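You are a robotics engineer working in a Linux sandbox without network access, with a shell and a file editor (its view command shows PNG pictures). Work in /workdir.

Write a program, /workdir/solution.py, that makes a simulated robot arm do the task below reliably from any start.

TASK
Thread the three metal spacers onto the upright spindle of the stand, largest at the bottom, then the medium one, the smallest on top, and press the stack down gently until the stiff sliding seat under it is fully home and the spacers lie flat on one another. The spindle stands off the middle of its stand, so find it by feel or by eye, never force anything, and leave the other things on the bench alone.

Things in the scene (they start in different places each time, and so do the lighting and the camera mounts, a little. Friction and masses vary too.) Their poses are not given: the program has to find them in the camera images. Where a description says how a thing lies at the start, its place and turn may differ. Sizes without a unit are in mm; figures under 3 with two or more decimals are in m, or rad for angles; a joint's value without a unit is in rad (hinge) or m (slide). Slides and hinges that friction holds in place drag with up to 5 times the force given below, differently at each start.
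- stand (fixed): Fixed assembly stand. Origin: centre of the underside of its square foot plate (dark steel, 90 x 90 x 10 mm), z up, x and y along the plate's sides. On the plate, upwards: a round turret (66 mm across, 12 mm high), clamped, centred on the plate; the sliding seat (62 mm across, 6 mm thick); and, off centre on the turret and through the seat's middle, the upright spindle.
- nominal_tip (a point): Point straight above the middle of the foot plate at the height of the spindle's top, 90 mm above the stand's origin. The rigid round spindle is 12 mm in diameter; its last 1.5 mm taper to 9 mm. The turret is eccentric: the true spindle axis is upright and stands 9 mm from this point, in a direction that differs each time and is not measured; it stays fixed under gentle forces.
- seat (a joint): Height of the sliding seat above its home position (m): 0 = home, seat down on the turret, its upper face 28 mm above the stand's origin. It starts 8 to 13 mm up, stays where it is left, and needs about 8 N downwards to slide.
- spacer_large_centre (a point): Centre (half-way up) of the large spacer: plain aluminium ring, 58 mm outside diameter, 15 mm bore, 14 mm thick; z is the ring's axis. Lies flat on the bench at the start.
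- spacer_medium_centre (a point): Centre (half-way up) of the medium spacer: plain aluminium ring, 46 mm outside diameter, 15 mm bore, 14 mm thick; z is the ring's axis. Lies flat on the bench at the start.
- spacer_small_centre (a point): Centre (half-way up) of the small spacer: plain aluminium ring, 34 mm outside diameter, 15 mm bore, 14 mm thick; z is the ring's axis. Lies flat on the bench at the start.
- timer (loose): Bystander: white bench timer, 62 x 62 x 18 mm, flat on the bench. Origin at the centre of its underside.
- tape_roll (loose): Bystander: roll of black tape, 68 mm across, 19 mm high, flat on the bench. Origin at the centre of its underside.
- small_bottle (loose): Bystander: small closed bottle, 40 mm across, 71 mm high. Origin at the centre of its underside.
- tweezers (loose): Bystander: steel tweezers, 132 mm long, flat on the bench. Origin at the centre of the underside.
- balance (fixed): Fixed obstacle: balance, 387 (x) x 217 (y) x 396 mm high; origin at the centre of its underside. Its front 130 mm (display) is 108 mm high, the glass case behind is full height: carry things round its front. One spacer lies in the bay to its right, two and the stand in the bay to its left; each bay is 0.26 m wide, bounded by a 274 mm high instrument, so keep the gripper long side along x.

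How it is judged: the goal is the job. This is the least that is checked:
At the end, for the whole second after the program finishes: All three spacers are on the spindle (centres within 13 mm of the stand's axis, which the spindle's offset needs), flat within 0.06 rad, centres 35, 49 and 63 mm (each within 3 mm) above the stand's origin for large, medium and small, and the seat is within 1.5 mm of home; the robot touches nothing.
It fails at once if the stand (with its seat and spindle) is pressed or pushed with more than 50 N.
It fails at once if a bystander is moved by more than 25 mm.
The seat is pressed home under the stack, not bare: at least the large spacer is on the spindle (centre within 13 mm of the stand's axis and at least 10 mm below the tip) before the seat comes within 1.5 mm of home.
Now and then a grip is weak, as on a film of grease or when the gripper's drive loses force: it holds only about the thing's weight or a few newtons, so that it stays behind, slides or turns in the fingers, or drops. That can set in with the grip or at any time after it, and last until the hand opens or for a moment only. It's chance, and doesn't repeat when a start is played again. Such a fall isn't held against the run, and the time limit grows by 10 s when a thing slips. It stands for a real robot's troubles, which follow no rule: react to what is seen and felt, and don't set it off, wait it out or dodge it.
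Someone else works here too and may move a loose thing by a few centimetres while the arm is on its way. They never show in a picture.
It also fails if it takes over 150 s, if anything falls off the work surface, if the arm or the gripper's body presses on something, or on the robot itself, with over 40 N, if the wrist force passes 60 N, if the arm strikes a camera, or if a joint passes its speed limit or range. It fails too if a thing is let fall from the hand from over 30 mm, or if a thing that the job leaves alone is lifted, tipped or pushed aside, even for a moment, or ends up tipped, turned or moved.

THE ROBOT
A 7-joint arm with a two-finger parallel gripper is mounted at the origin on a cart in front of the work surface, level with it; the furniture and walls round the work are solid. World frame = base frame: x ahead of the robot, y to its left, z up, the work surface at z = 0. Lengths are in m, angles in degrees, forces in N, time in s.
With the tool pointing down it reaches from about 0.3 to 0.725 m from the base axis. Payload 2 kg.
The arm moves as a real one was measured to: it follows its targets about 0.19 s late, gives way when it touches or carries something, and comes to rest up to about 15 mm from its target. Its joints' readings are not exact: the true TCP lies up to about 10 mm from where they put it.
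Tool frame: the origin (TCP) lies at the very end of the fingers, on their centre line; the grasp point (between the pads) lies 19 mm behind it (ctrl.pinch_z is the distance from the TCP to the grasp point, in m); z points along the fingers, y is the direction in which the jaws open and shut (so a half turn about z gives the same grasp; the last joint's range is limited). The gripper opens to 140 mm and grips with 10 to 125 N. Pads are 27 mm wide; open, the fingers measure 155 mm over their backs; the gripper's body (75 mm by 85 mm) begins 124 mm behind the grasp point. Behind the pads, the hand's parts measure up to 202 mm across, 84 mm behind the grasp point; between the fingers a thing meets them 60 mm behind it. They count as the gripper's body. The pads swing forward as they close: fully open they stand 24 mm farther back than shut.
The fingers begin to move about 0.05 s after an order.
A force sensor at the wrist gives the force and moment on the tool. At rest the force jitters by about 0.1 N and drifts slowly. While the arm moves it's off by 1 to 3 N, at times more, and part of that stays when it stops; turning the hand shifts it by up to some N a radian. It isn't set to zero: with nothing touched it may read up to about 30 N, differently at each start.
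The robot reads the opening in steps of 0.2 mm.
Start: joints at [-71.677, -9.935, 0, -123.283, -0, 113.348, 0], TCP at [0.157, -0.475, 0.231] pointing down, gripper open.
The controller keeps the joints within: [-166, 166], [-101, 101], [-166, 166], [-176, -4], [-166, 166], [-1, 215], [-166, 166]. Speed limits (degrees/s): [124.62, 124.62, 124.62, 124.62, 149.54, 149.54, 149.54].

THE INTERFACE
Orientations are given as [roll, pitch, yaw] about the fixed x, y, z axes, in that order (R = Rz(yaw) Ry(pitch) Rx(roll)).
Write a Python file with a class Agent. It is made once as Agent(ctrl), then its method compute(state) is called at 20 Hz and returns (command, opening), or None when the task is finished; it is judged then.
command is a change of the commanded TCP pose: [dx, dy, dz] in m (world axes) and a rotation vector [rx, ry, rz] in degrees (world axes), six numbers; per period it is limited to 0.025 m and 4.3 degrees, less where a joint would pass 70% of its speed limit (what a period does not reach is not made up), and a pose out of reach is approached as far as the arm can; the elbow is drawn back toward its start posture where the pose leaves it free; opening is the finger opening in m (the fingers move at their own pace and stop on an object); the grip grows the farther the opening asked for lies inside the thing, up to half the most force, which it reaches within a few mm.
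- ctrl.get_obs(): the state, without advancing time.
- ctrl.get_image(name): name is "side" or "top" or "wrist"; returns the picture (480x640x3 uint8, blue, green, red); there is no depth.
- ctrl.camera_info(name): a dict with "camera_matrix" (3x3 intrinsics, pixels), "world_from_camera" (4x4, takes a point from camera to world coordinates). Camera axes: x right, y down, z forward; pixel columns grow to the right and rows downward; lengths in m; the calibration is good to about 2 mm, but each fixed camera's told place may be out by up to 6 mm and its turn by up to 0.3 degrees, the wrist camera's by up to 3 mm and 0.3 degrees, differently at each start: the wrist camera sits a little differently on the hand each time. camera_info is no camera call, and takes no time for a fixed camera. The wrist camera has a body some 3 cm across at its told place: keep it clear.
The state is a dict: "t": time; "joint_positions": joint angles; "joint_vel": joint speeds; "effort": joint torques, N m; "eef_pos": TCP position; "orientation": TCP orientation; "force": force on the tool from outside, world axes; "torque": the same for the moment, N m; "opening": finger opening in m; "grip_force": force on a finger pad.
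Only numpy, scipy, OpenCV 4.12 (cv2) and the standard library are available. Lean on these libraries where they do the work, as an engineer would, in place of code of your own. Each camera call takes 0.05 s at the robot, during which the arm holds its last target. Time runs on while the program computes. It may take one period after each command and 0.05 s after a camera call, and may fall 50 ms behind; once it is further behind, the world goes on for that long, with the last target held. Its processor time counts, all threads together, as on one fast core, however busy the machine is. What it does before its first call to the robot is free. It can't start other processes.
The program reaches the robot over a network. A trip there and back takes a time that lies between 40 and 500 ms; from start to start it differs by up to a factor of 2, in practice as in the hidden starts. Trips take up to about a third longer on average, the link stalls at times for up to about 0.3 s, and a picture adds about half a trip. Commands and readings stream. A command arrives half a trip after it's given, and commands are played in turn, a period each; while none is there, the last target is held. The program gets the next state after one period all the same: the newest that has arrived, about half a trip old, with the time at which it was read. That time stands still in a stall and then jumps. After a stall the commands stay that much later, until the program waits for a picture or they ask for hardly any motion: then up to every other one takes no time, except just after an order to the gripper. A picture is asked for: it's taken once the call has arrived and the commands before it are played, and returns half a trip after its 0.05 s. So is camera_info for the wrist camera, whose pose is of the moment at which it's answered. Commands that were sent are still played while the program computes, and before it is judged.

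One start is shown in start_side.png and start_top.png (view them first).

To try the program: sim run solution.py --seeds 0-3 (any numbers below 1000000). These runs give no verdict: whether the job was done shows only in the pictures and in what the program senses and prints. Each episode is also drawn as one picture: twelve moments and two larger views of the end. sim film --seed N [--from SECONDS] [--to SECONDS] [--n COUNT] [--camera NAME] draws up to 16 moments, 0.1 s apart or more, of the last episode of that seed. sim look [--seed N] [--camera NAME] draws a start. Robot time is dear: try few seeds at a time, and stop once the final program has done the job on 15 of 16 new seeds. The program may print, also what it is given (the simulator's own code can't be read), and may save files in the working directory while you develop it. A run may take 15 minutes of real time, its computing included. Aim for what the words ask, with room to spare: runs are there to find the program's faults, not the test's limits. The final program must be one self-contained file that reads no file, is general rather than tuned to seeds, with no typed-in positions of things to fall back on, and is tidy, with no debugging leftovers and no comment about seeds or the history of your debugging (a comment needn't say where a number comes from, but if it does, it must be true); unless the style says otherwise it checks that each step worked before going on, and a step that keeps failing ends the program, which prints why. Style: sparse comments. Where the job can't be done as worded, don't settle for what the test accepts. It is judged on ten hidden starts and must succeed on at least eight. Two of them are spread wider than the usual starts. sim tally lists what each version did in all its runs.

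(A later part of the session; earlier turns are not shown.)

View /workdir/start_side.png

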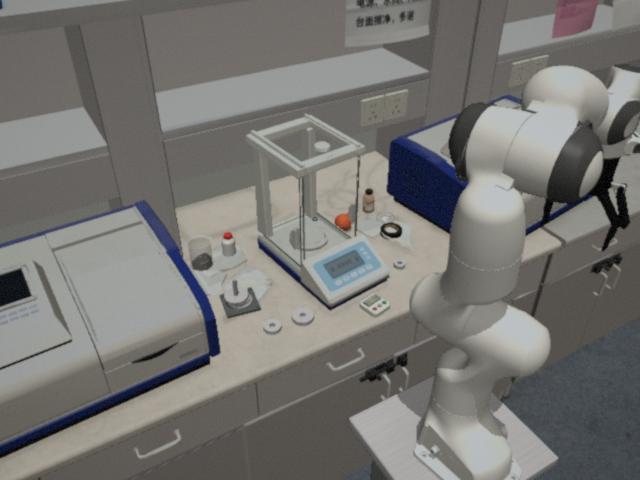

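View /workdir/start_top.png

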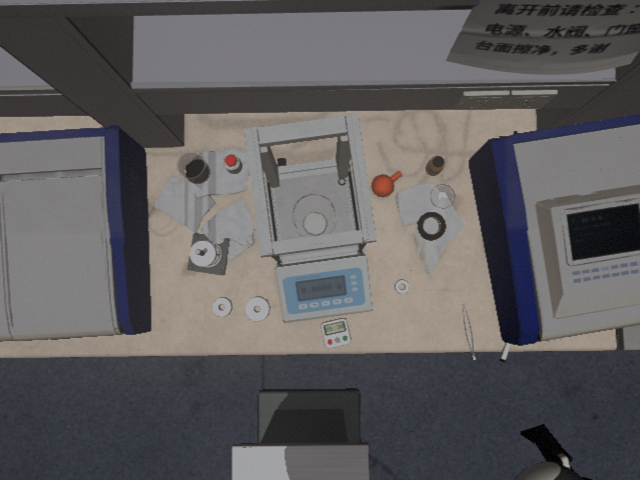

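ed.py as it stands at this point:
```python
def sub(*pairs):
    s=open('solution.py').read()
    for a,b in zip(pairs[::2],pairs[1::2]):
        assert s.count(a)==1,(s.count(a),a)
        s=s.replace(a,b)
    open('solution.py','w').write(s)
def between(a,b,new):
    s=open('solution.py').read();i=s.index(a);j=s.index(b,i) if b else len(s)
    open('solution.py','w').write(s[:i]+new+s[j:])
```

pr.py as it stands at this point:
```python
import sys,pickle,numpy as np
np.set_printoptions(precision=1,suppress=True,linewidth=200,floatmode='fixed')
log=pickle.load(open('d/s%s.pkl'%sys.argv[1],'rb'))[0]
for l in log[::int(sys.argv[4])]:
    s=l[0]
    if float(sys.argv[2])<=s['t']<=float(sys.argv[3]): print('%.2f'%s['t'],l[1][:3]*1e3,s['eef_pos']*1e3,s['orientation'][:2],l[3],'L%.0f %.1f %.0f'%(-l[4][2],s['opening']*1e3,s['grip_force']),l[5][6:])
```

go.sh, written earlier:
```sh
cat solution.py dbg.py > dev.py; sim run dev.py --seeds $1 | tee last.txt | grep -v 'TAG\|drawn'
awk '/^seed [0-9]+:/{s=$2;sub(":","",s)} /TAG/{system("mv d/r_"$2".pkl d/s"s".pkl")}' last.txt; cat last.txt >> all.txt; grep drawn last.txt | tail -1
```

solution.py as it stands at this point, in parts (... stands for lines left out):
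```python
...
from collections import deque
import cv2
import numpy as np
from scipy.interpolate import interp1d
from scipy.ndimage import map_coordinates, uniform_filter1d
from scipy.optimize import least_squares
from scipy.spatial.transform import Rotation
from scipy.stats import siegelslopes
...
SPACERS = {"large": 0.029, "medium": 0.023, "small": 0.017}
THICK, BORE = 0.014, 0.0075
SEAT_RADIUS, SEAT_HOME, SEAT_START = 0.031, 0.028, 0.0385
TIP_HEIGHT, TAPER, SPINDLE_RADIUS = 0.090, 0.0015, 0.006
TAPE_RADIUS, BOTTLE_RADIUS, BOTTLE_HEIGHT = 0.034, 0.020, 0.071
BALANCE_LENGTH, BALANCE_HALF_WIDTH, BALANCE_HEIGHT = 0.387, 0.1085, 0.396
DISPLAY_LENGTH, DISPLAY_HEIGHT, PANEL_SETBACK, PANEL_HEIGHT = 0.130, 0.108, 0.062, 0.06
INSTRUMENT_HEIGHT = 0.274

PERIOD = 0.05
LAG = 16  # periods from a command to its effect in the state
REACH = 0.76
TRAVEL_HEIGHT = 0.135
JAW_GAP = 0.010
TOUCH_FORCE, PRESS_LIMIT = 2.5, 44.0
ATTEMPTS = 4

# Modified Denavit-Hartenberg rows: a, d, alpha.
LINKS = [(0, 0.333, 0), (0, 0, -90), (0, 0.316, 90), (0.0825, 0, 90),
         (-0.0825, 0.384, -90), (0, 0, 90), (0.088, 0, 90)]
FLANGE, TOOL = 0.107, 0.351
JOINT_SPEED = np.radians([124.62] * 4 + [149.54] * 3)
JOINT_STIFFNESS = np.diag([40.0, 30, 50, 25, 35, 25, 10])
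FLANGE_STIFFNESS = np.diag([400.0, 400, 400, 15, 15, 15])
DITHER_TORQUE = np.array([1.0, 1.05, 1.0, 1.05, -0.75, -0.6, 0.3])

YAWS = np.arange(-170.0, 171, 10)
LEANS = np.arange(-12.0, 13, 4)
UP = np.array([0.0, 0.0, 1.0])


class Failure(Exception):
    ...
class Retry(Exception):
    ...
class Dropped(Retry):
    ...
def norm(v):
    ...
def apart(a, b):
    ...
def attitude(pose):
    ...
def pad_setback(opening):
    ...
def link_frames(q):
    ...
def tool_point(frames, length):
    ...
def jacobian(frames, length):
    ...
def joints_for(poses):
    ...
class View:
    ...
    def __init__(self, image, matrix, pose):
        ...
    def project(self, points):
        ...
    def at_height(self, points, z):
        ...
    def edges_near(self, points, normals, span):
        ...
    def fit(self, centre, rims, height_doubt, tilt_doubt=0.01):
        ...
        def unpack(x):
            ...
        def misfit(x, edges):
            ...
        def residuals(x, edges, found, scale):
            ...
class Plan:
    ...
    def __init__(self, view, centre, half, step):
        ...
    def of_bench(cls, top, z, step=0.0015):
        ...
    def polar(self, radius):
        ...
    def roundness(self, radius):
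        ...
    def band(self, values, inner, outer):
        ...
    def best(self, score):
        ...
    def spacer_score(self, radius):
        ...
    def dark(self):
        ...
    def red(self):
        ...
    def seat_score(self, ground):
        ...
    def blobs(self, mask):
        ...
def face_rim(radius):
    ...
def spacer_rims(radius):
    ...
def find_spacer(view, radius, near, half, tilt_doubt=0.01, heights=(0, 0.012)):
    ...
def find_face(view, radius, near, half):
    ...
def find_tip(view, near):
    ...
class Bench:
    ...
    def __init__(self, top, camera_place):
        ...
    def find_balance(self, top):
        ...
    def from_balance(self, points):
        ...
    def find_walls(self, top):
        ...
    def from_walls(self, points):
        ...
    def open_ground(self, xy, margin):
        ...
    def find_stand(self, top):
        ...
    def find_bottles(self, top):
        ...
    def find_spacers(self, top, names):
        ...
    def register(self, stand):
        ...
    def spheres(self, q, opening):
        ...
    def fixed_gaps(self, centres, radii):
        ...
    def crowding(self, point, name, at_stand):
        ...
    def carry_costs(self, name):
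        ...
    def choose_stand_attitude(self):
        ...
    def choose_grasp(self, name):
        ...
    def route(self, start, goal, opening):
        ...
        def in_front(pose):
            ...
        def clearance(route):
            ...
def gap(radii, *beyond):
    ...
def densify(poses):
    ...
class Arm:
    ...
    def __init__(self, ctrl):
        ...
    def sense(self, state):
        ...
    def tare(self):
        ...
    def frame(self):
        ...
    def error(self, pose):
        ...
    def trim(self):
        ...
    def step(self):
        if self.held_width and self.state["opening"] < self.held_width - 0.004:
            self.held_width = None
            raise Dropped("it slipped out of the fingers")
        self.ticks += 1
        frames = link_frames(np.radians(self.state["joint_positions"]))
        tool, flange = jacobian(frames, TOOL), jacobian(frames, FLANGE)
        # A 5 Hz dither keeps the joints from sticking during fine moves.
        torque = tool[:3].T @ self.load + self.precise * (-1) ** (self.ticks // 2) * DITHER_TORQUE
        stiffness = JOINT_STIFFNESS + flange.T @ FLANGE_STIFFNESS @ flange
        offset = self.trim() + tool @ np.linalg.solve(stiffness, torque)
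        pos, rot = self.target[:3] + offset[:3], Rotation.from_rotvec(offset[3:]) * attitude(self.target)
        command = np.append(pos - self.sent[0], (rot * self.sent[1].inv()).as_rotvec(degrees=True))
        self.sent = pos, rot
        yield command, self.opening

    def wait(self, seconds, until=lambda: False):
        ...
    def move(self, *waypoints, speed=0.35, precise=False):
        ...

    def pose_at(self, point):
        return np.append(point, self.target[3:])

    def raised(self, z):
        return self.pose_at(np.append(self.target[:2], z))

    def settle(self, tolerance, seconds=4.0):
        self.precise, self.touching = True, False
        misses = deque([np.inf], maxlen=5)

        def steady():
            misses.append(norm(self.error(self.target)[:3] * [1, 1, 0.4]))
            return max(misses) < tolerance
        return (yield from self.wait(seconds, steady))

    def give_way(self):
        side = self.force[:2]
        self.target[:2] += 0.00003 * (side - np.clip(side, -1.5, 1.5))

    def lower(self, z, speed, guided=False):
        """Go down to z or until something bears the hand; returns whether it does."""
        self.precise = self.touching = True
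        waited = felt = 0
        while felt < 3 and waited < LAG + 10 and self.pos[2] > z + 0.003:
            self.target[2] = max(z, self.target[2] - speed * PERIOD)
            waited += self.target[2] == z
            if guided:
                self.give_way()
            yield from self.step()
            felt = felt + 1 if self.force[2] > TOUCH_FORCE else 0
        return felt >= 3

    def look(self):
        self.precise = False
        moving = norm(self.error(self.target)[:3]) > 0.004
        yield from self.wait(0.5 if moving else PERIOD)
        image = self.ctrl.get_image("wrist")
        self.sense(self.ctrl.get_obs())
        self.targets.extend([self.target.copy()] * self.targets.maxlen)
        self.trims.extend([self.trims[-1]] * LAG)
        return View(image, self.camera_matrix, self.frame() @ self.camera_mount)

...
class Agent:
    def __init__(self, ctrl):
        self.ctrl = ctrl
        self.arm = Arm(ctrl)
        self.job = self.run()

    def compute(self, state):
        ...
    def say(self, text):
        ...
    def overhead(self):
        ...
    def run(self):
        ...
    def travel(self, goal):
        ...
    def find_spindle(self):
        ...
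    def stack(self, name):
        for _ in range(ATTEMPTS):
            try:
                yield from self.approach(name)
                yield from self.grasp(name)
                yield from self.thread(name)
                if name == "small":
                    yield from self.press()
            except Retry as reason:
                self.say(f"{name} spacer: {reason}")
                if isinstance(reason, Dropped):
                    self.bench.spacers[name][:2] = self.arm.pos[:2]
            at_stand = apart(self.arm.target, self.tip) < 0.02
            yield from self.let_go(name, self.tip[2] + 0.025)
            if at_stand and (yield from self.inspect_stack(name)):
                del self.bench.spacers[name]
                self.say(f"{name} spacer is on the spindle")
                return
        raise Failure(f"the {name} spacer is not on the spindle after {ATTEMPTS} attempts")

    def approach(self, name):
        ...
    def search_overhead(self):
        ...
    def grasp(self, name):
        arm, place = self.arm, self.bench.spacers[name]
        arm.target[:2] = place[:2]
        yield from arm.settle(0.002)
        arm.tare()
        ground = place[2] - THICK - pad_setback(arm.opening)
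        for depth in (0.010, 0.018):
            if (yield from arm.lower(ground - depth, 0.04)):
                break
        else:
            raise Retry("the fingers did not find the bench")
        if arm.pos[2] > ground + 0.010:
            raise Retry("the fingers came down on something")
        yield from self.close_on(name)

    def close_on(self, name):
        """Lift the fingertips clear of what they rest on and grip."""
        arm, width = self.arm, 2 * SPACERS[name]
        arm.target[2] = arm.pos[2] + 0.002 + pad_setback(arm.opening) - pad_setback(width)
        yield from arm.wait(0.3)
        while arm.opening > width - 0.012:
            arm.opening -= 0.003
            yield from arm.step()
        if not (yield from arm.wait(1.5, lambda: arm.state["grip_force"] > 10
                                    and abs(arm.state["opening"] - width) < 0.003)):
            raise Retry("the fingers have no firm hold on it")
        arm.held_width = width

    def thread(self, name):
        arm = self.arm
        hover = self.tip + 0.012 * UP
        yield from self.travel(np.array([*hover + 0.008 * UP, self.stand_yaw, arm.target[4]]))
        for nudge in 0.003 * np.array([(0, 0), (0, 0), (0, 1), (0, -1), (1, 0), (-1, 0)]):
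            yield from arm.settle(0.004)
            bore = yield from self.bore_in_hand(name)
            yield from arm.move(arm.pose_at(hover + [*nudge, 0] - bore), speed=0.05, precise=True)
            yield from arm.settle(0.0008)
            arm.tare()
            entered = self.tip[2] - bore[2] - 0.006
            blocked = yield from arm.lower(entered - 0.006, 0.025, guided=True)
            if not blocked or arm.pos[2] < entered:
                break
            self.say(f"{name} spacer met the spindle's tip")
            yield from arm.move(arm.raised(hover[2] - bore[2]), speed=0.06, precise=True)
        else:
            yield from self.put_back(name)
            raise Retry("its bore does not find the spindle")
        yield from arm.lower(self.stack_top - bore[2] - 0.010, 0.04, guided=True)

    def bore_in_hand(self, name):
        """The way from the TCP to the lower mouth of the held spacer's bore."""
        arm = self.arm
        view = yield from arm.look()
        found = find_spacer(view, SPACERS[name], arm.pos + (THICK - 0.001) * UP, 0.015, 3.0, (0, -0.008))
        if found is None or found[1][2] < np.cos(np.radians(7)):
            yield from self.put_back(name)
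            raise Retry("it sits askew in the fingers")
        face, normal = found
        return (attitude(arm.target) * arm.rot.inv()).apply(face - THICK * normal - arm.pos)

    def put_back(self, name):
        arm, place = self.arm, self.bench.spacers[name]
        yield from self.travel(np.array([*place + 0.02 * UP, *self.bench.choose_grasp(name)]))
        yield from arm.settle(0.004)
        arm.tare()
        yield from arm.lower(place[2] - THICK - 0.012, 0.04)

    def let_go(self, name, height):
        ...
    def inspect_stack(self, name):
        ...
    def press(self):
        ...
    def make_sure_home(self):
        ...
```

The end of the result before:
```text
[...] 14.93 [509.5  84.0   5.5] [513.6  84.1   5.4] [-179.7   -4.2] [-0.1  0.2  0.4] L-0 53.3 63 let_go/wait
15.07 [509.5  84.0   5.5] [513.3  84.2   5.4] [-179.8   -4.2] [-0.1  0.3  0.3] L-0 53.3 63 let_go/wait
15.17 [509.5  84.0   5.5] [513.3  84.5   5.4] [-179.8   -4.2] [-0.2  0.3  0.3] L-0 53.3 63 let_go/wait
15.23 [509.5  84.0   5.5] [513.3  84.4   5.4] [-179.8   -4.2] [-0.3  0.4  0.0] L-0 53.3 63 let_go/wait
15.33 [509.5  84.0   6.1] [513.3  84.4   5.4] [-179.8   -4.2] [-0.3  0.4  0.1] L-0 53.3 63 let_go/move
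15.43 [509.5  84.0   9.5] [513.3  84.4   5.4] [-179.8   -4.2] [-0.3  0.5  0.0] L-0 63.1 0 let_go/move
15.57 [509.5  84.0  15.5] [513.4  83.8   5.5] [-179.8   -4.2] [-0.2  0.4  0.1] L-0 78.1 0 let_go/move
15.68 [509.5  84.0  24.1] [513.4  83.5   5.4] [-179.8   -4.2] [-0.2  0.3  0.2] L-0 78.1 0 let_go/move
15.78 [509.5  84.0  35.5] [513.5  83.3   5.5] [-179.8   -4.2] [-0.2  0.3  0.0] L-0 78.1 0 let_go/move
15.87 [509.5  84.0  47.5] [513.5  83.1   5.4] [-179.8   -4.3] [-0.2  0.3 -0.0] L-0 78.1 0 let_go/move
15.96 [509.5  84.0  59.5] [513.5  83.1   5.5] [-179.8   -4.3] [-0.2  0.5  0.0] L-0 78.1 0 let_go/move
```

```bash
cd /workdir; python3 - <<'E'
from ed import *
sub("DITHER_TORQUE = np.array([1.0, 1.05, 1.0, 1.05, -0.75, -0.6, 0.3])","""JOINT_FRICTION = np.array([1.0, 1.05, 1.0, 1.05, 0.75, 0.6, 0.3])
DITHER_TORQUE = JOINT_FRICTION * [1, 1, 1, 1, -1, -1, 1]""",
"self.held_width - 0.004","self.held_width - 0.011")
between("        # A 5 Hz dither","    def wait(",'''        to_joints = np.linalg.pinv(tool)
        torque = tool[:3].T @ self.load
        if self.precise:
            # Make up for the friction of moving joints; a 5 Hz dither keeps the others from sticking.
            speeds = to_joints[:, :3] @ (self.target - self.targets[-1])[:3] / PERIOD
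            torque += JOINT_FRICTION * np.tanh(speeds / 0.04) + DITHER_TORQUE * (-1) ** (self.ticks // 2)
        stiffness = JOINT_STIFFNESS + flange.T @ FLANGE_STIFFNESS @ flange
        offset = self.trim() + tool @ np.linalg.solve(stiffness, torque)
        pos, rot = self.sent
        turn = Rotation.from_rotvec(offset[3:]) * attitude(self.target) * rot.inv()
        change = np.append(self.target[:3] + offset[:3] - pos, turn.as_rotvec())
        # The controller would drop what exceeds its limits, so hold that over to the next period.
        change /= max(1, norm(change[:3]) / 0.024, norm(change[3:]) / np.radians(4.2),
                      max(abs(to_joints @ change) / (0.6 * JOINT_SPEED * PERIOD)))
        self.sent = pos + change[:3], Rotation.from_rotvec(change[3:]) * rot
        yield np.append(change[:3], np.degrees(change[3:])), self.opening

''')
between("    def lower(","    def look(",'''    def lower(self, z, speed, guided=False):
        """Send the target down to z; returns whether something bears the hand on the way."""
        self.precise = self.touching = True
        while self.target[2] > z and not self.borne():
            self.target[2] = max(z, self.target[2] - speed * PERIOD)
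            if guided:
                self.give_way()
            yield from self.step()
        return self.borne()

    def borne(self):
        return self.force[2] > TOUCH_FORCE and self.pos[2] > self.targets[0][2] - 0.008

    def feel_down(self, z, guided=False):
        """Go down to a surface expected at z, slowly at the end; returns whether it was felt."""
        return (yield from self.lower(z + 0.002, 0.04, guided)) or (yield from self.lower(z - 0.022, 0.01, guided))

''')
between("        arm.tare()\n        ground","    def thread(",'''        arm.tare()
        ground, width = place[2] - THICK, 2 * SPACERS[name]
        corner = PAD_HALF_WIDTH * abs(np.sin(np.radians(arm.target[4])))
        if self.felt_less_seen is None:
            expected = ground + corner - pad_setback(arm.opening)
            if not (yield from arm.feel_down(expected + 0.003)):
                raise Retry("the fingers did not find the bench")
            if arm.pos[2] > expected + 0.011:
                raise Retry("the fingers came down on something")
            self.felt_less_seen = arm.pos[2] - expected
            self.say(f"felt less seen {self.felt_less_seen * 1000:.1f}")
        height = ground + self.felt_less_seen + corner - pad_setback(width) + 0.0015
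        yield from arm.move(arm.raised(height), speed=0.04, precise=True)
        yield from arm.wait(0.5)
        yield from arm.settle(0.002, 0.001)
        yield from self.close_on(width)

    def close_on(self, width):
        arm = self.arm
        while arm.opening > width - 0.015:
            arm.opening -= 0.004
            yield from arm.step()
        if not (yield from arm.wait(1.5, lambda: arm.state["grip_force"] > 30
                                    and -0.009 < arm.state["opening"] - width < 0.002)):
            raise Retry("the fingers have no firm hold on it")
        arm.held_width = width

''')
sub("def settle(self, tolerance, seconds=4.0)","def settle(self, sideways, upward=0.004)",
"misses.append(norm(self.error(self.target)[:3] * [1, 1, 0.4]))","misses.append(norm(self.error(self.target)[:3] / [sideways, sideways, upward]))",
"max(misses) < tolerance","max(misses) < 1","self.wait(seconds, steady)","self.wait(4.0, steady)",
"JAW_GAP = 0.010","JAW_GAP, PAD_HALF_WIDTH = 0.010, 0.0135",
"        self.job = self.run()","        self.felt_less_seen = None  # the bench's height by touch less that by the wrist camera\n        self.job = self.run()",
"""            blocked = yield from arm.lower(entered - 0.006, 0.025, guided=True)
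            if not blocked or arm.pos[2] < entered:
""","""            yield from arm.lower(entered - 0.008, 0.02, guided=True)
            yield from arm.wait(1.5, lambda: arm.borne() or arm.pos[2] < entered)
            if not arm.borne() or arm.pos[2] < entered:
""",
"yield from arm.lower(self.stack_top - bore[2] - 0.010, 0.04, guided=True)","yield from arm.feel_down(self.stack_top - bore[2], guided=True)",
"yield from arm.lower(place[2] - THICK - 0.012, 0.04)","yield from arm.feel_down(place[2] - THICK + self.felt_less_seen)",
"self.bench.spacers[name][:2] = self.arm.pos[:2]","self.bench.spacers[name] = np.append(self.arm.pos[:2], self.bench.spacers[name][2])")
E
time sh go.sh 2-3; python3 an.py 3;python3 an.py 2
```

View /workdir/m0.png

View /workdir/m1.png

```text
seed 2: ran (89.4 s, 0.75 s of it while the program computed)
  peaks (forces smoothed over 0.04 s; joint_speed as a share of its limit): {'wrist_N': 44.91, 'joint_speed': 0.53}; upsets: ['spacer_large was moved 19 mm at 3.7 s']
  printed:
      6.1 s  spindle tip at [0.64 0.15 0.09]
     14.7 s  felt less seen 6.7
     30.2 s  large spacer is on the spindle
     53.2 s  medium spacer is on the spindle
     87.5 s  small spacer is on the spindle
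     87.5 s  seat 1.7 mm
seed 3: ran (56.47 s, 0.83 s of it while the program computed)
  peaks (forces smoothed over 0.04 s; joint_speed as a share of its limit): {'wrist_N': 9.96, 'joint_speed': 0.5}; upsets: ['spacer_large was moved 25 mm at 2.2 s']
  printed:
      6.0 s  spindle tip at [0.64 0.2  0.09]
     15.2 s  felt less seen 4.5
     31.6 s  large spacer is on the spindle
     54.3 s  stopped: the small spacer is not in the overhead picture
2 run
seed 3 drawn, picture: /workdir/pics/film_18_3.png
0.2 find_spindle/travel/move; 4.5 find_spindle/wait; 4.9 find_spindle/look/wait; 5.4 approach/travel/move; 8.4 approach/look/wait; 8.9 approach/move; 10.7 approach/settle/wait; 11.7 approach/look/wait; 11.7 grasp/settle/wait; 13.4 grasp/feel_down/lower; 15.2 grasp/move; 15.7 grasp/wait; 16.1 grasp/settle/wait; 16.5 grasp/close_on; 16.9 grasp/close_on/wait; 17.2 thread/travel/move; 20.0 thread/settle/wait; 21.4 thread/bore_in_hand/look/wait; 21.4 thread/move; 22.2 thread/settle/wait; 24.6 thread/lower; 25.9 thread/wait; 26.1 thread/feel_down/lower; 28.8 let_go/wait; 29.6 let_go/move; 30.6 inspect_look/wait; 31.1 approach/travel/move; 32.8 approach/look/wait; 33.3 approach/move; 34.9 approach/settle/wait; 36.7 approach/look/wait; 36.8 grasp/settle/wait; 38.1 grasp/move; 38.8 grasp/wait; 39.2 grasp/settle/wait; 39.5 grasp/close_on; 40.0 grasp/close_on/wait; 40.3 thread/travel/move; 41.8 thread/settle/wait; 43.2 thread/bore_in_hand/look/wait; 43.2 thread/move; 44.0 thread/settle/wait; 44.1 thread/lower; 45.5 thread/wait; 45.6 thread/feel_down/lower; 48.1 let_go/wait; 48.9 let_go/move; 49.8 inspect_look/wait; 50.3 approach/travel/move; 52.0 approach/look/wait; 52.5 approach/search_overhead/travel/move; 54.0 approach/search_overhead/wait; 54.3 ; 
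1 6.0 find_spindle R30.7 [643.5 201.   38.5] -> [643.2 199.6  43. ] [-0.  0.] 0.91 tcp [635.2 197.9 115.2]
1 6.0 find_spindle R6.0 [641.7 199.6  93. ] -> [641.8 199.5  93. ] [-0.  0.] 0.69 tcp [635.2 197.9 115.2]
2 9.5 approach R28.7 [ 405.  -246.5   14. ] -> [ 404.7 -245.4   10.7] [ 0. -0.] 0.65 tcp [ 422.8 -266.5  132.5]
2 9.5 approach R28.7 [ 405.6 -250.1   26. ] -> [ 404.7 -245.5   11.1] [0. 0.] 0.65 tcp [ 422.8 -266.5  132.5]
3 12.3 approach R28.7 [ 404.7 -242.4   10.7] -> [ 404.8 -242.9   12.6] [-0. -0.] 0.76 tcp [ 406.8 -245.9   27. ]
3 12.3 approach R28.7 [ 404.2 -247.3   22.7] -> [ 404.8 -243.    12.6] [0. 0.] 0.77 tcp [ 406.8 -245.9   27. ]
4 22.0 bore_in_hand R28.7 [642.8 198.1 125.3] -> [644.1 199.8 121.9] [0.4 1.4] 0.72 tcp [644.8 197.1 112.3]
4 22.0 bore_in_hand R28.7 [645.2 200.5 117.3] -> [644.1 199.8 121.8] [0.4 1.4] 0.72 tcp [644.8 197.1 112.3]
5 31.6 inspect_stack R28.7 [642.5 196.5  57. ] -> [642.8 195.2  62.6] [-0. -0.] 0.55 tcp [647.2 195.7 120.5]
6 33.8 approach R22.7 [490.  151.5  14. ] -> [490.3 152.1   9.4] [-0. -0.] 0.67 tcp [492.2 146.5 139.1]
6 33.8 approach R22.7 [489.8 148.   26. ] -> [490.3 152.   10.1] [-0. -0.] 0.64 tcp [492.2 146.5 139.1]
7 37.3 approach R22.7 [488.3 155.1   9.4] -> [488.2 154.7  11.2] [-0. -0.] 0.78 tcp [490.6 153.5  28. ]
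7 37.3 approach R22.7 [487.9 150.4  21.4] -> [488.2 154.7  11.5] [-0. -0.] 0.77 tcp [490.6 153.5  28. ]
8 43.8 bore_in_hand R22.7 [642.1 195.8 126.6] -> [642.7 199.3 122.1] [-0.7  0.2] 0.66 tcp [644.1 198.8 113.6]
8 43.8 bore_in_hand R22.7 [643.4 200.4 118.6] -> [642.6 199.4 122. ] [-1.2  0.4] 0.68 tcp [644.1 198.8 113.6]
9 50.9 inspect_stack R22.7 [641.5 195.5  76.6] -> [641.2 194.2  82.6] [-0. -0.] 0.47 tcp [646.5 199.8 117.5]
10 53.0 approach R22.7 [502.2  55.7  11.2] -> [502.7  56.1  13.7] [-0. -0.] 0.15 tcp [488.3 154.4 135.7]
10 53.0 approach R22.7 [503.   57.1  23.2] -> [502.5  56.9  19.7] [-0. -0.] 0.20 tcp [488.3 154.4 135.7]
0.2 find_spindle/travel/move; 4.5 find_spindle/wait; 5.0 find_spindle/look/wait; 5.4 approach/travel/move; 7.5 approach/look/wait; 8.0 approach/travel/move; 9.5 approach/settle/wait; 10.7 approach/look/wait; 10.8 grasp/settle/wait; 13.1 grasp/feel_down/lower; 14.7 grasp/move; 15.2 grasp/wait; 15.7 grasp/settle/wait; 15.9 grasp/close_on; 16.3 grasp/close_on/wait; 16.6 thread/travel/move; 18.3 thread/settle/wait; 19.9 thread/bore_in_hand/look/wait; 19.9 thread/move; 20.8 thread/settle/wait; 23.3 thread/lower; 24.6 thread/wait; 24.8 thread/feel_down/lower; 27.4 let_go/wait; 28.1 let_go/move; 29.2 inspect_look/wait; 29.7 approach/travel/move; 31.2 approach/look/wait; 31.7 approach/move; 33.5 approach/settle/wait; 35.4 approach/look/wait; 35.4 grasp/settle/wait; 37.1 grasp/move; 37.9 grasp/wait; 38.4 grasp/settle/wait; 39.9 grasp/close_on; 40.3 grasp/close_on/wait; 40.6 thread/travel/move; 41.9 thread/settle/wait; 43.5 thread/bore_in_hand/look/wait; 43.5 thread/move; 44.4 thread/settle/wait; 47.0 thread/lower; 48.3 thread/wait; 48.5 thread/feel_down/lower; 50.6 let_go/wait; 51.3 let_go/move; 52.1 inspect_look/wait; 52.7 approach/travel/move; 55.8 approach/look/wait; 56.2 approach/move; 58.0 approach/settle/wait; 60.4 approach/look/wait; 60.4 grasp/settle/wait; 61.7 grasp/move; 62.4 grasp/wait; 62.9 grasp/settle/wait; 64.2 grasp/close_on; 64.6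 grasp/close_on/wait; 64.9 thread/travel/move; 67.9 thread/settle/wait; 69.3 thread/bore_in_hand/look/wait; 69.4 thread/move; 70.2 thread/settle/wait; 72.6 thread/lower; 73.9 thread/wait; 74.2 thread/feel_down/lower; 76.5 press; 84.9 let_go/wait; 85.6 let_go/move; 86.5 inspect_look/wait; 87.0 make_sure_home/wait; 87.7 ; 
1 6.1 find_spindle R30.7 [641.  147.   38.5] -> [641.  148.2  40. ] [0. 0.] 0.95 tcp [636.8 154.1 111.5]
1 6.1 find_spindle R6.0 [639.5 149.2  90. ] -> [639.8 148.8  90. ] [-0. -0.] 0.65 tcp [636.8 154.1 111.5]
2 8.5 approach R28.7 [510.4  85.   14. ] -> [511.3  82.3  10.5] [-0.  0.] 0.84 tcp [493.6  88.5 133.5]
2 8.5 approach R28.7 [510.9  88.3  26. ] -> [511.2  82.4  10.8] [-0.  0.] 0.84 tcp [493.6  88.5 133.5]
3 11.4 approach R28.7 [509.3  86.3  10.5] -> [509.1  85.1  10.6] [-0.  0.] 0.87 tcp [512.4  82.6  27.6]
3 11.4 approach R28.7 [508.9  91.1  22.5] -> [509.1  85.2  10.8] [-0.  0.] 0.85 tcp [512.4  82.6  27.6]
4 20.6 bore_in_hand R28.7 [644.9 152.7 123.8] -> [643.9 149.4 118.2] [-0.7  1.7] 0.67 tcp [641.9 149.7 110.8]
4 20.6 bore_in_hand R28.7 [643.5 149.1 115.8] -> [643.9 149.4 118.2] [-0.5  1.7] 0.67 tcp [641.9 149.7 110.8]
5 30.2 inspect_stack R28.7 [640.4 149.5  54. ] -> [641.4 147.9  53. ] [-0. -0.] 0.71 tcp [643.4 148.2 117.5]
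6 32.5 approach R22.7 [519.9 189.   14. ] -> [518.2 187.1   8.3] [-0.  0.] 0.81 tcp [518.1 190.3 138.5]
6 32.5 approach R22.7 [519.4 193.3  26. ] -> [518.2 187.2   8.8] [-0.  0.] 0.81 tcp [518.1 190.3 138.5]
7 36.0 approach R22.7 [514.2 190.2   8.8] -> [515.1 189.3   9.2] [-0.  0.] 0.83 tcp [519.1 187.   27.5]
7 36.0 approach R22.7 [515.7 195.9  20.8] -> [515.1 189.5   9.6] [-0.  0.] 0.83 tcp [519.1 187.   27.5]
8 44.2 bore_in_hand R22.7 [644.1 152.4 123.2] -> [644.1 148.4 116.9] [-0.1  1.1] 0.73 tcp [642.1 149.4 110.2]
8 44.2 bore_in_hand R22.7 [643.7 147.9 115.2] -> [644.1 148.4 116.8] [-0.   1.2] 0.73 tcp [642.1 149.4 110.2]
9 53.2 inspect_stack R22.7 [641.4 150.5  67. ] -> [641.8 152.3  75.6] [0. 0.] 0.61 tcp [643.8 150.1 117. ]
10 56.9 approach R16.8 [ 481.9 -341.    14. ] -> [ 481.8 -345.7    7.4] [0. 0.] 0.69 tcp [ 486.6 -335.2  137.6]
10 56.9 approach R16.8 [ 483.2 -337.6   26. ] -> [ 481.9 -344.5   11.5] [0. 0.] 0.73 tcp [ 486.6 -335.2  137.6]
11 61.0 approach R16.8 [ 482.9 -339.5   11.5] -> [ 481.9 -342.2    7.5] [0. 0.] 0.71 tcp [ 483.  -343.3   29.4]
11 61.0 approach R16.8 [ 482.3 -334.8   23.5] -> [ 481.9 -341.9    8.4] [0. 0.] 0.73 tcp [ 483.  -343.3   29.4]
12 70.0 bore_in_hand R16.8 [644.1 149.5 123.5] -> [644.1 146.3 117.3] [-0.1  4.3] 0.70 tcp [642.1 145.5 110.5]
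12 70.0 bore_in_hand R16.8 [643.7 145.7 115.5] -> [644.1 146.2 117.1] [-0.2  4.4] 0.71 tcp [642.1 145.5 110.5]
13 87.5 inspect_stack R16.8 [641.4 151.5  71.5] -> [641.1 151.4  73.1] [-0.  0.] 0.65 tcp [640.1 145.5 116.5]

real	2m0.297s
user	0m0.051s
sys	0m0.003s
```

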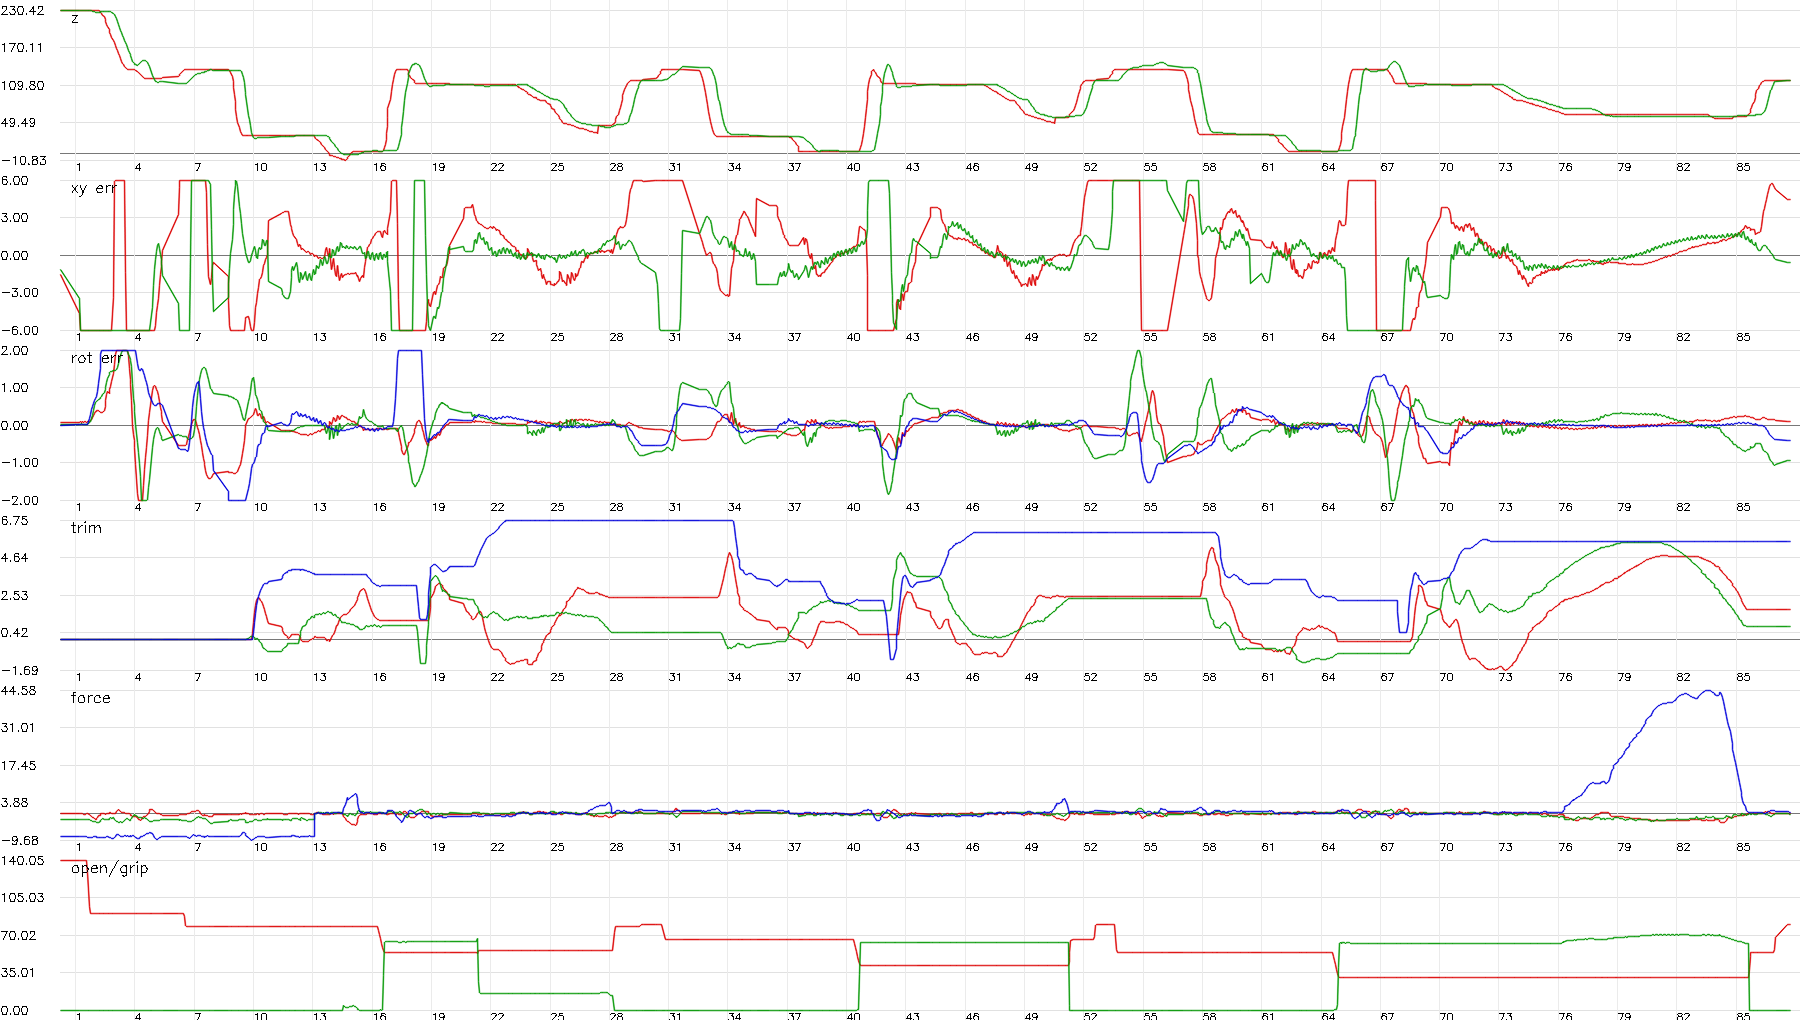

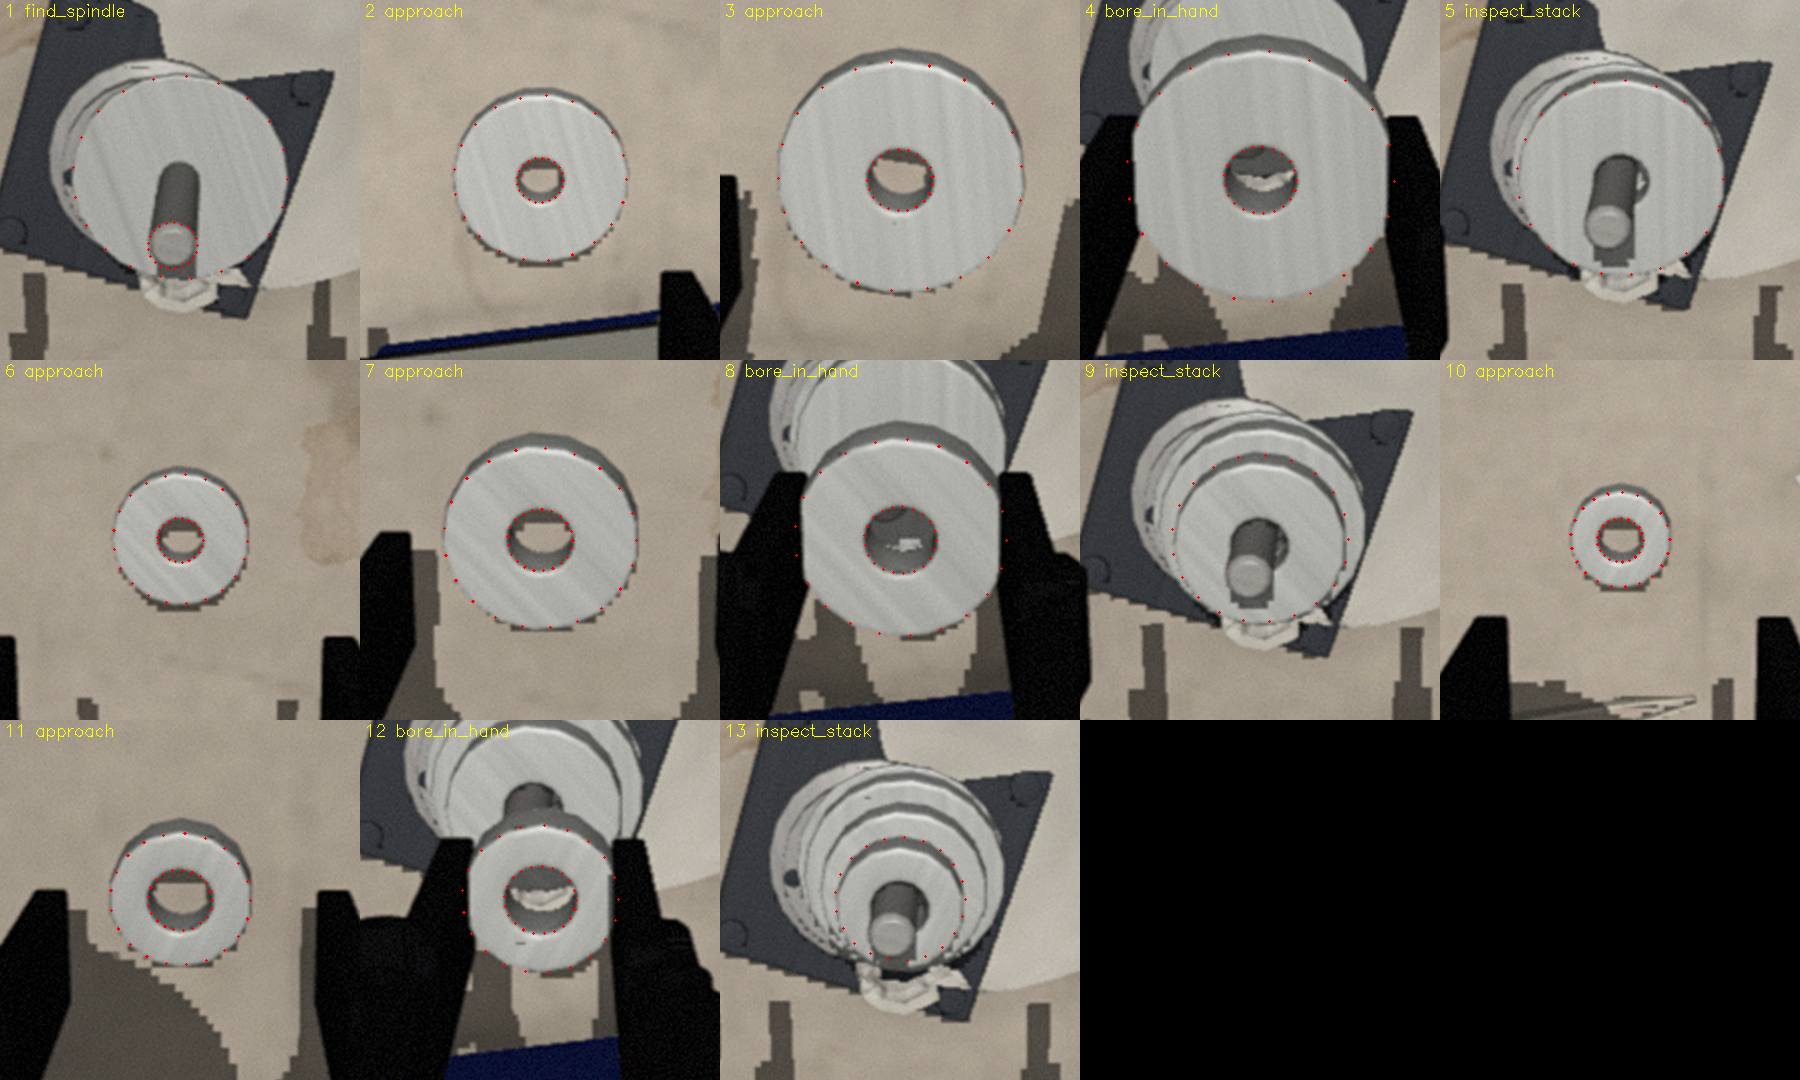

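```bash
cd /workdir; python3 pr.py 2 75.5 86 5;python3 pr.py 2 20.6 21.6 2; python3 an.py 3 >/dev/null; cat > t6.py <<'E'
import pickle,sys
from solution import *
np.set_printoptions(precision=2,suppress=True,linewidth=200,floatmode='fixed')
for sd in sys.argv[1:]:
  log,views,fits=pickle.load(open('d/s%s.pkl'%sd,'rb'));seen=set()
  for n,c,rims,a,r,who,st in fits:
    if len(rims)<4 or n in seen or r[2]<.5 or st['eef_pos'][2]>.125: continue
    seen.add(n);v=View(*views[n]);R=min(SPACERS.values(),key=lambda x:abs(x-rims[0][0]));rims=spacer_rims(R)
    f,_,s=v.fit(r[0],rims,.006);g=v.fit(r[0],rims,.006,3);d=v.origin-f;a0=np.arctan2(d[1],d[0]);o=[]
    for rr,dep,side in rims:
        for off in ({0:(0,1.57,3.14,4.71),1:(0,),-1:(3.14,)}[side]):
            q=a0+off+np.linspace(-.7,.7,25);N=np.c_[np.cos(q),np.sin(q),0*q];P=f-dep*UP+rr*N
            e,ok=v.edges_near(P,N,.00125);o.append(np.median(((e-P)*N).sum(1)[ok])*1e3 if ok.any() else np.nan)
    print(sd,n,who[:4],R,np.array(o[:4]),np.array(o[4:8]),np.array(o[8:]),np.degrees(g[1][:2]),(g[0]-THICK*g[1]-f+THICK*UP)*1e3,'%.1f'%((f[2]-(st['eef_pos'][2] if who[0]=='b' else 0))*1e3))
E
python3 t6.py 2 3
```

View /workdir/m1.png

```text
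75.58 [638.3 148.7  70.4] [637.1 147.7  79.2] [179.9  -4.1] [-0.8 -1.1  0.2] L-0 30.2 62 thread/feel_down/lower
75.85 [638.3 148.7  67.9] [637.2 147.6  76.4] [179.9  -4.1] [-0.7 -1.1  0.2] L-0 30.2 62 thread/feel_down/lower
76.08 [638.3 148.7  65.4] [637.2 147.5  74.1] [179.9  -4.1] [-0.5 -1.4  0.4] L-0 30.2 62 thread/feel_down/lower
76.33 [638.3 148.7  62.9] [637.6 147.8  72.4] [179.9  -4.1] [-0.9 -1.7  1.5] L-0 30.2 64 thread/feel_down/lower
76.57 [638.3 148.6  61.9] [637.7 147.6  72.3] [179.9  -4.1] [-1.8 -2.2  3.3] L2 30.2 65 press
76.76 [638.2 148.5  61.9] [637.7 147.6  72.2] [179.9  -4.1] [-2.3 -2.4  4.8] L4 30.2 65 press
77.09 [638.1 148.4  61.9] [637.6 147.6  72.1] [179.9  -4.1] [-2.2 -1.5  5.9] L6 30.2 65 press
77.31 [638.0 148.4  61.9] [637.6 147.7  72.0] [179.9  -4.1] [-1.9 -1.7  8.0] L9 30.2 66 press
77.57 [637.9 148.3  61.9] [637.5 147.6  71.9] [179.9  -4.1] [-1.9 -2.3 10.3] L12 30.2 66 press
77.81 [637.9 148.2  61.9] [637.4 147.5  70.6] [179.9  -4.1] [-1.1 -2.0 11.1] L14 30.2 66 press
78.09 [637.9 148.2  61.9] [637.2 147.7  66.8] [179.8  -4.0] [-0.1 -1.7 10.8] L16 30.2 66 press
78.34 [637.9 148.2  61.9] [637.3 147.8  62.2] [179.8  -4.1] [ 0.4 -2.0 11.3] L19 30.2 66 press
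78.58 [637.9 148.1  61.9] [637.4 147.7  60.0] [179.7  -4.0] [-0.2 -2.0 12.3] L22 30.2 66 press
78.80 [637.9 148.0  61.9] [637.3 147.6  59.9] [179.7  -4.0] [-1.1 -2.1 16.8] L24 30.2 67 press
79.05 [637.9 148.0  61.9] [637.2 147.6  59.7] [179.7  -4.0] [-1.3 -1.5 19.3] L26 30.2 68 press
79.34 [637.9 147.9  61.9] [637.2 147.7  59.6] [179.7  -4.0] [-1.4 -2.2 22.0] L29 30.2 68 press
79.59 [637.9 147.8  61.9] [637.1 147.6  59.5] [179.7  -4.0] [-1.7 -1.9 24.5] L32 30.2 68 press
79.82 [637.8 147.7  61.9] [637.1 147.5  59.4] [179.7  -4.0] [-1.8 -2.4 26.9] L34 30.2 69 press
80.09 [637.8 147.5  61.9] [637.0 147.7  59.3] [179.7  -4.0] [-2.0 -2.4 29.2] L36 30.2 69 press
80.34 [637.7 147.4  61.9] [637.0 147.7  59.2] [179.7  -4.0] [-2.3 -2.4 32.0] L39 30.2 69 press
80.57 [637.6 147.3  61.9] [637.0 147.6  59.0] [179.7  -4.0] [-2.3 -2.7 34.5] L40 30.2 70 press
80.81 [637.4 147.1  61.9] [636.9 147.5  58.9] [179.7  -4.0] [-2.7 -2.9 37.1] L41 30.2 70 press
81.09 [637.2 146.9  61.9] [636.8 147.6  58.9] [179.7  -4.0] [-2.7 -2.5 38.8] L41 30.2 70 press
81.33 [637.0 146.8  61.9] [636.8 147.7  58.8] [179.7  -4.0] [-2.8 -2.5 39.7] L42 30.2 70 press
81.58 [636.8 146.7  61.9] [636.8 147.5  58.8] [179.8  -4.0] [-2.6 -2.1 39.9] L43 30.2 70 press
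81.82 [636.7 146.6  61.9] [636.7 147.5  58.7] [179.8  -4.0] [-2.7 -2.3 40.3] L44 30.2 70 press
82.09 [636.5 146.5  61.9] [636.7 147.6  58.7] [179.9  -3.9] [-2.7 -2.3 42.1] L43 30.2 70 press
82.34 [636.3 146.4  61.9] [636.7 147.7  58.7] [179.9  -3.9] [-2.6 -2.1 43.1] L43 30.2 70 press
82.60 [636.1 146.3  61.9] [636.7 147.5  58.7] [179.9  -3.9] [-2.7 -2.1 42.9] L43 30.2 70 press
82.82 [636.0 146.2  61.9] [636.7 147.4  58.7] [180.0  -3.9] [-2.4 -2.0 42.0] L45 30.2 70 press
83.08 [635.9 146.2  61.9] [636.6 147.7  58.7] [-180.0   -3.9] [-2.3 -2.1 42.1] L45 30.2 70 press
83.31 [635.7 146.1  61.9] [636.6 147.6  58.6] [-180.0   -3.9] [-2.5 -1.9 43.8] L44 30.2 70 press
83.58 [635.6 146.1  61.9] [636.6 147.6  58.6] [-180.0   -3.9] [-2.6 -1.6 44.6] L43 30.2 70 press
83.84 [635.6 146.1  56.9] [636.6 147.4  58.6] [-179.9   -3.9] [-2.5 -1.4 43.6] L36 30.2 70 press
84.10 [635.6 146.1  55.7] [636.6 147.6  58.7] [-179.9   -3.9] [-2.3 -2.0 42.6] L27 30.2 69 press
84.33 [635.6 146.1  55.7] [636.8 147.8  58.8] [-179.8   -3.8] [-3.5 -1.9 41.9] L18 30.2 69 press
84.54 [635.6 146.1  55.7] [636.8 147.8  59.2] [-179.7   -3.8] [-2.0 -1.0 33.1] L9 30.2 67 press
84.83 [635.6 146.1  55.7] [637.1 147.5  59.6] [-179.5   -3.8] [-1.4 -1.1 22.9] L0 30.2 66 press
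85.08 [635.6 146.1  59.6] [637.2 147.6  60.0] [-179.4   -3.8] [-0.9 -0.7 14.8] L0 30.2 64 let_go/wait
85.28 [635.6 146.1  59.6] [637.5 147.5  60.3] [-179.3   -3.8] [-0.7 -0.1  6.4] L0 30.2 64 let_go/wait
85.58 [635.6 146.1  60.3] [637.8 147.6  61.0] [-179.3   -3.8] [-0.3 -0.6  0.5] L0 30.2 62 let_go/move
85.80 [635.6 146.1  73.6] [637.6 147.4  61.4] [-179.4   -3.8] [-0.2 -0.3  0.2] L0 54.0 0 let_go/move
20.65 [638.2 149.2 110.1] [641.9 149.5 110.8] [179.7  -3.9] [-0.5 -0.0 -1.2] L-0 53.5 64 thread/move
20.79 [638.1 149.2 110.1] [641.9 149.5 110.8] [179.7  -3.9] [-0.5 -0.0 -1.2] L-0 53.5 64 thread/settle/wait
20.90 [638.1 149.2 110.1] [641.9 149.5 110.8] [179.7  -3.9] [-0.5 -0.1 -1.1] L-0 53.5 64 thread/settle/wait
21.01 [638.1 149.2 110.1] [641.9 149.5 110.8] [179.7  -3.9] [-0.4 -0.1 -1.0] L-0 53.5 64 thread/settle/wait
21.06 [638.1 149.2 110.1] [642.2 149.5 110.6] [179.8  -3.9] [-0.2  0.1 -0.9] L-0 53.5 64 thread/settle/wait
21.19 [638.1 149.2 110.1] [641.3 150.4 109.8] [179.7  -3.9] [-0.2  0.3 -0.9] L-0 53.5 63 thread/settle/wait
21.30 [638.1 149.2 110.1] [640.9 150.1 108.7] [179.7  -3.9] [-0.2  0.3 -1.1] L-0 53.5 63 thread/settle/wait
21.40 [638.1 149.2 110.1] [640.6 150.9 108.7] [179.7  -3.9] [-0.4  0.3 -1.1] L-0 55.1 26 thread/settle/wait
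21.49 [638.1 149.2 110.1] [640.5 150.6 108.4] [179.8  -3.9] [-0.5  0.0 -1.1] L-0 55.7 16 thread/settle/wait
21.57 [638.1 149.2 110.1] [640.5 150.4 108.3] [179.8  -3.9] [-0.1 -0.2 -1.1] L-0 55.7 15 thread/settle/wait
2 3 appr 0.029 [ 0.17 -0.17  0.08 -0.13] [0.22 0.36 0.30 0.22] [-0.20  1.03] [-0.05  1.64] [-0.00 -0.64 -1.06] 10.6
2 4 bore 0.029 [ 0.08  0.03 -0.32  0.24] [0.25 0.26 0.26 0.25] [-0.31  0.98] [-0.82  1.79] [ 0.18 -0.54 -0.12] 7.3
2 7 appr 0.023 [ 0.15 -0.10 -0.03 -0.14] [0.28 0.34 0.29 0.28] [-0.17  0.81] [-1.49  2.02] [ 0.27 -0.73 -1.08] 9.2
2 8 bore 0.023 [ 0.07  0.15 -0.12  0.05] [0.33 0.21 0.18 0.28] [-0.25  0.34] [-0.07  1.14] [-0.02 -0.44 -0.54] 7.2
2 11 appr 0.017 [ 0.14 -0.15 -0.05 -0.16] [0.30 0.39 0.41 0.37] [-0.36  1.06] [-0.43  3.11] [ 0.08 -0.85 -0.52] 7.4
2 12 bore 0.017 [ 0.07  0.17 -0.16 -0.04] [0.40 0.17 0.11 0.17] [-0.65  1.11] [-0.16  4.39] [-0.06 -1.66 -1.43] 8.0
3 3 appr 0.029 [-0.04 -0.06 -0.26 -0.10] [0.33 0.24 0.21 0.29] [0.00 0.50] [-0.14 -0.02] [ 0.02  0.02 -0.05] 12.6
3 4 bore 0.029 [-0.19  0.52 -0.10  0.04] [-0.00  0.26  0.46  0.42] [ 0.06 -0.30] [0.43 1.42] [-0.20 -0.45  0.86] 8.7
3 7 appr 0.023 [ 0.03 -0.14 -0.19 -0.05] [0.51 0.24 0.26 0.35] [-0.06  0.70] [-0.74 -0.49] [ 0.16  0.12 -0.07] 11.3
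3 8 bore 0.023 [-0.00 -0.13 -0.11 -0.03] [0.30 0.41 0.34 0.27] [-0.01  0.44] [-1.12  0.32] [ 0.22 -0.00 -0.18] 8.5
```

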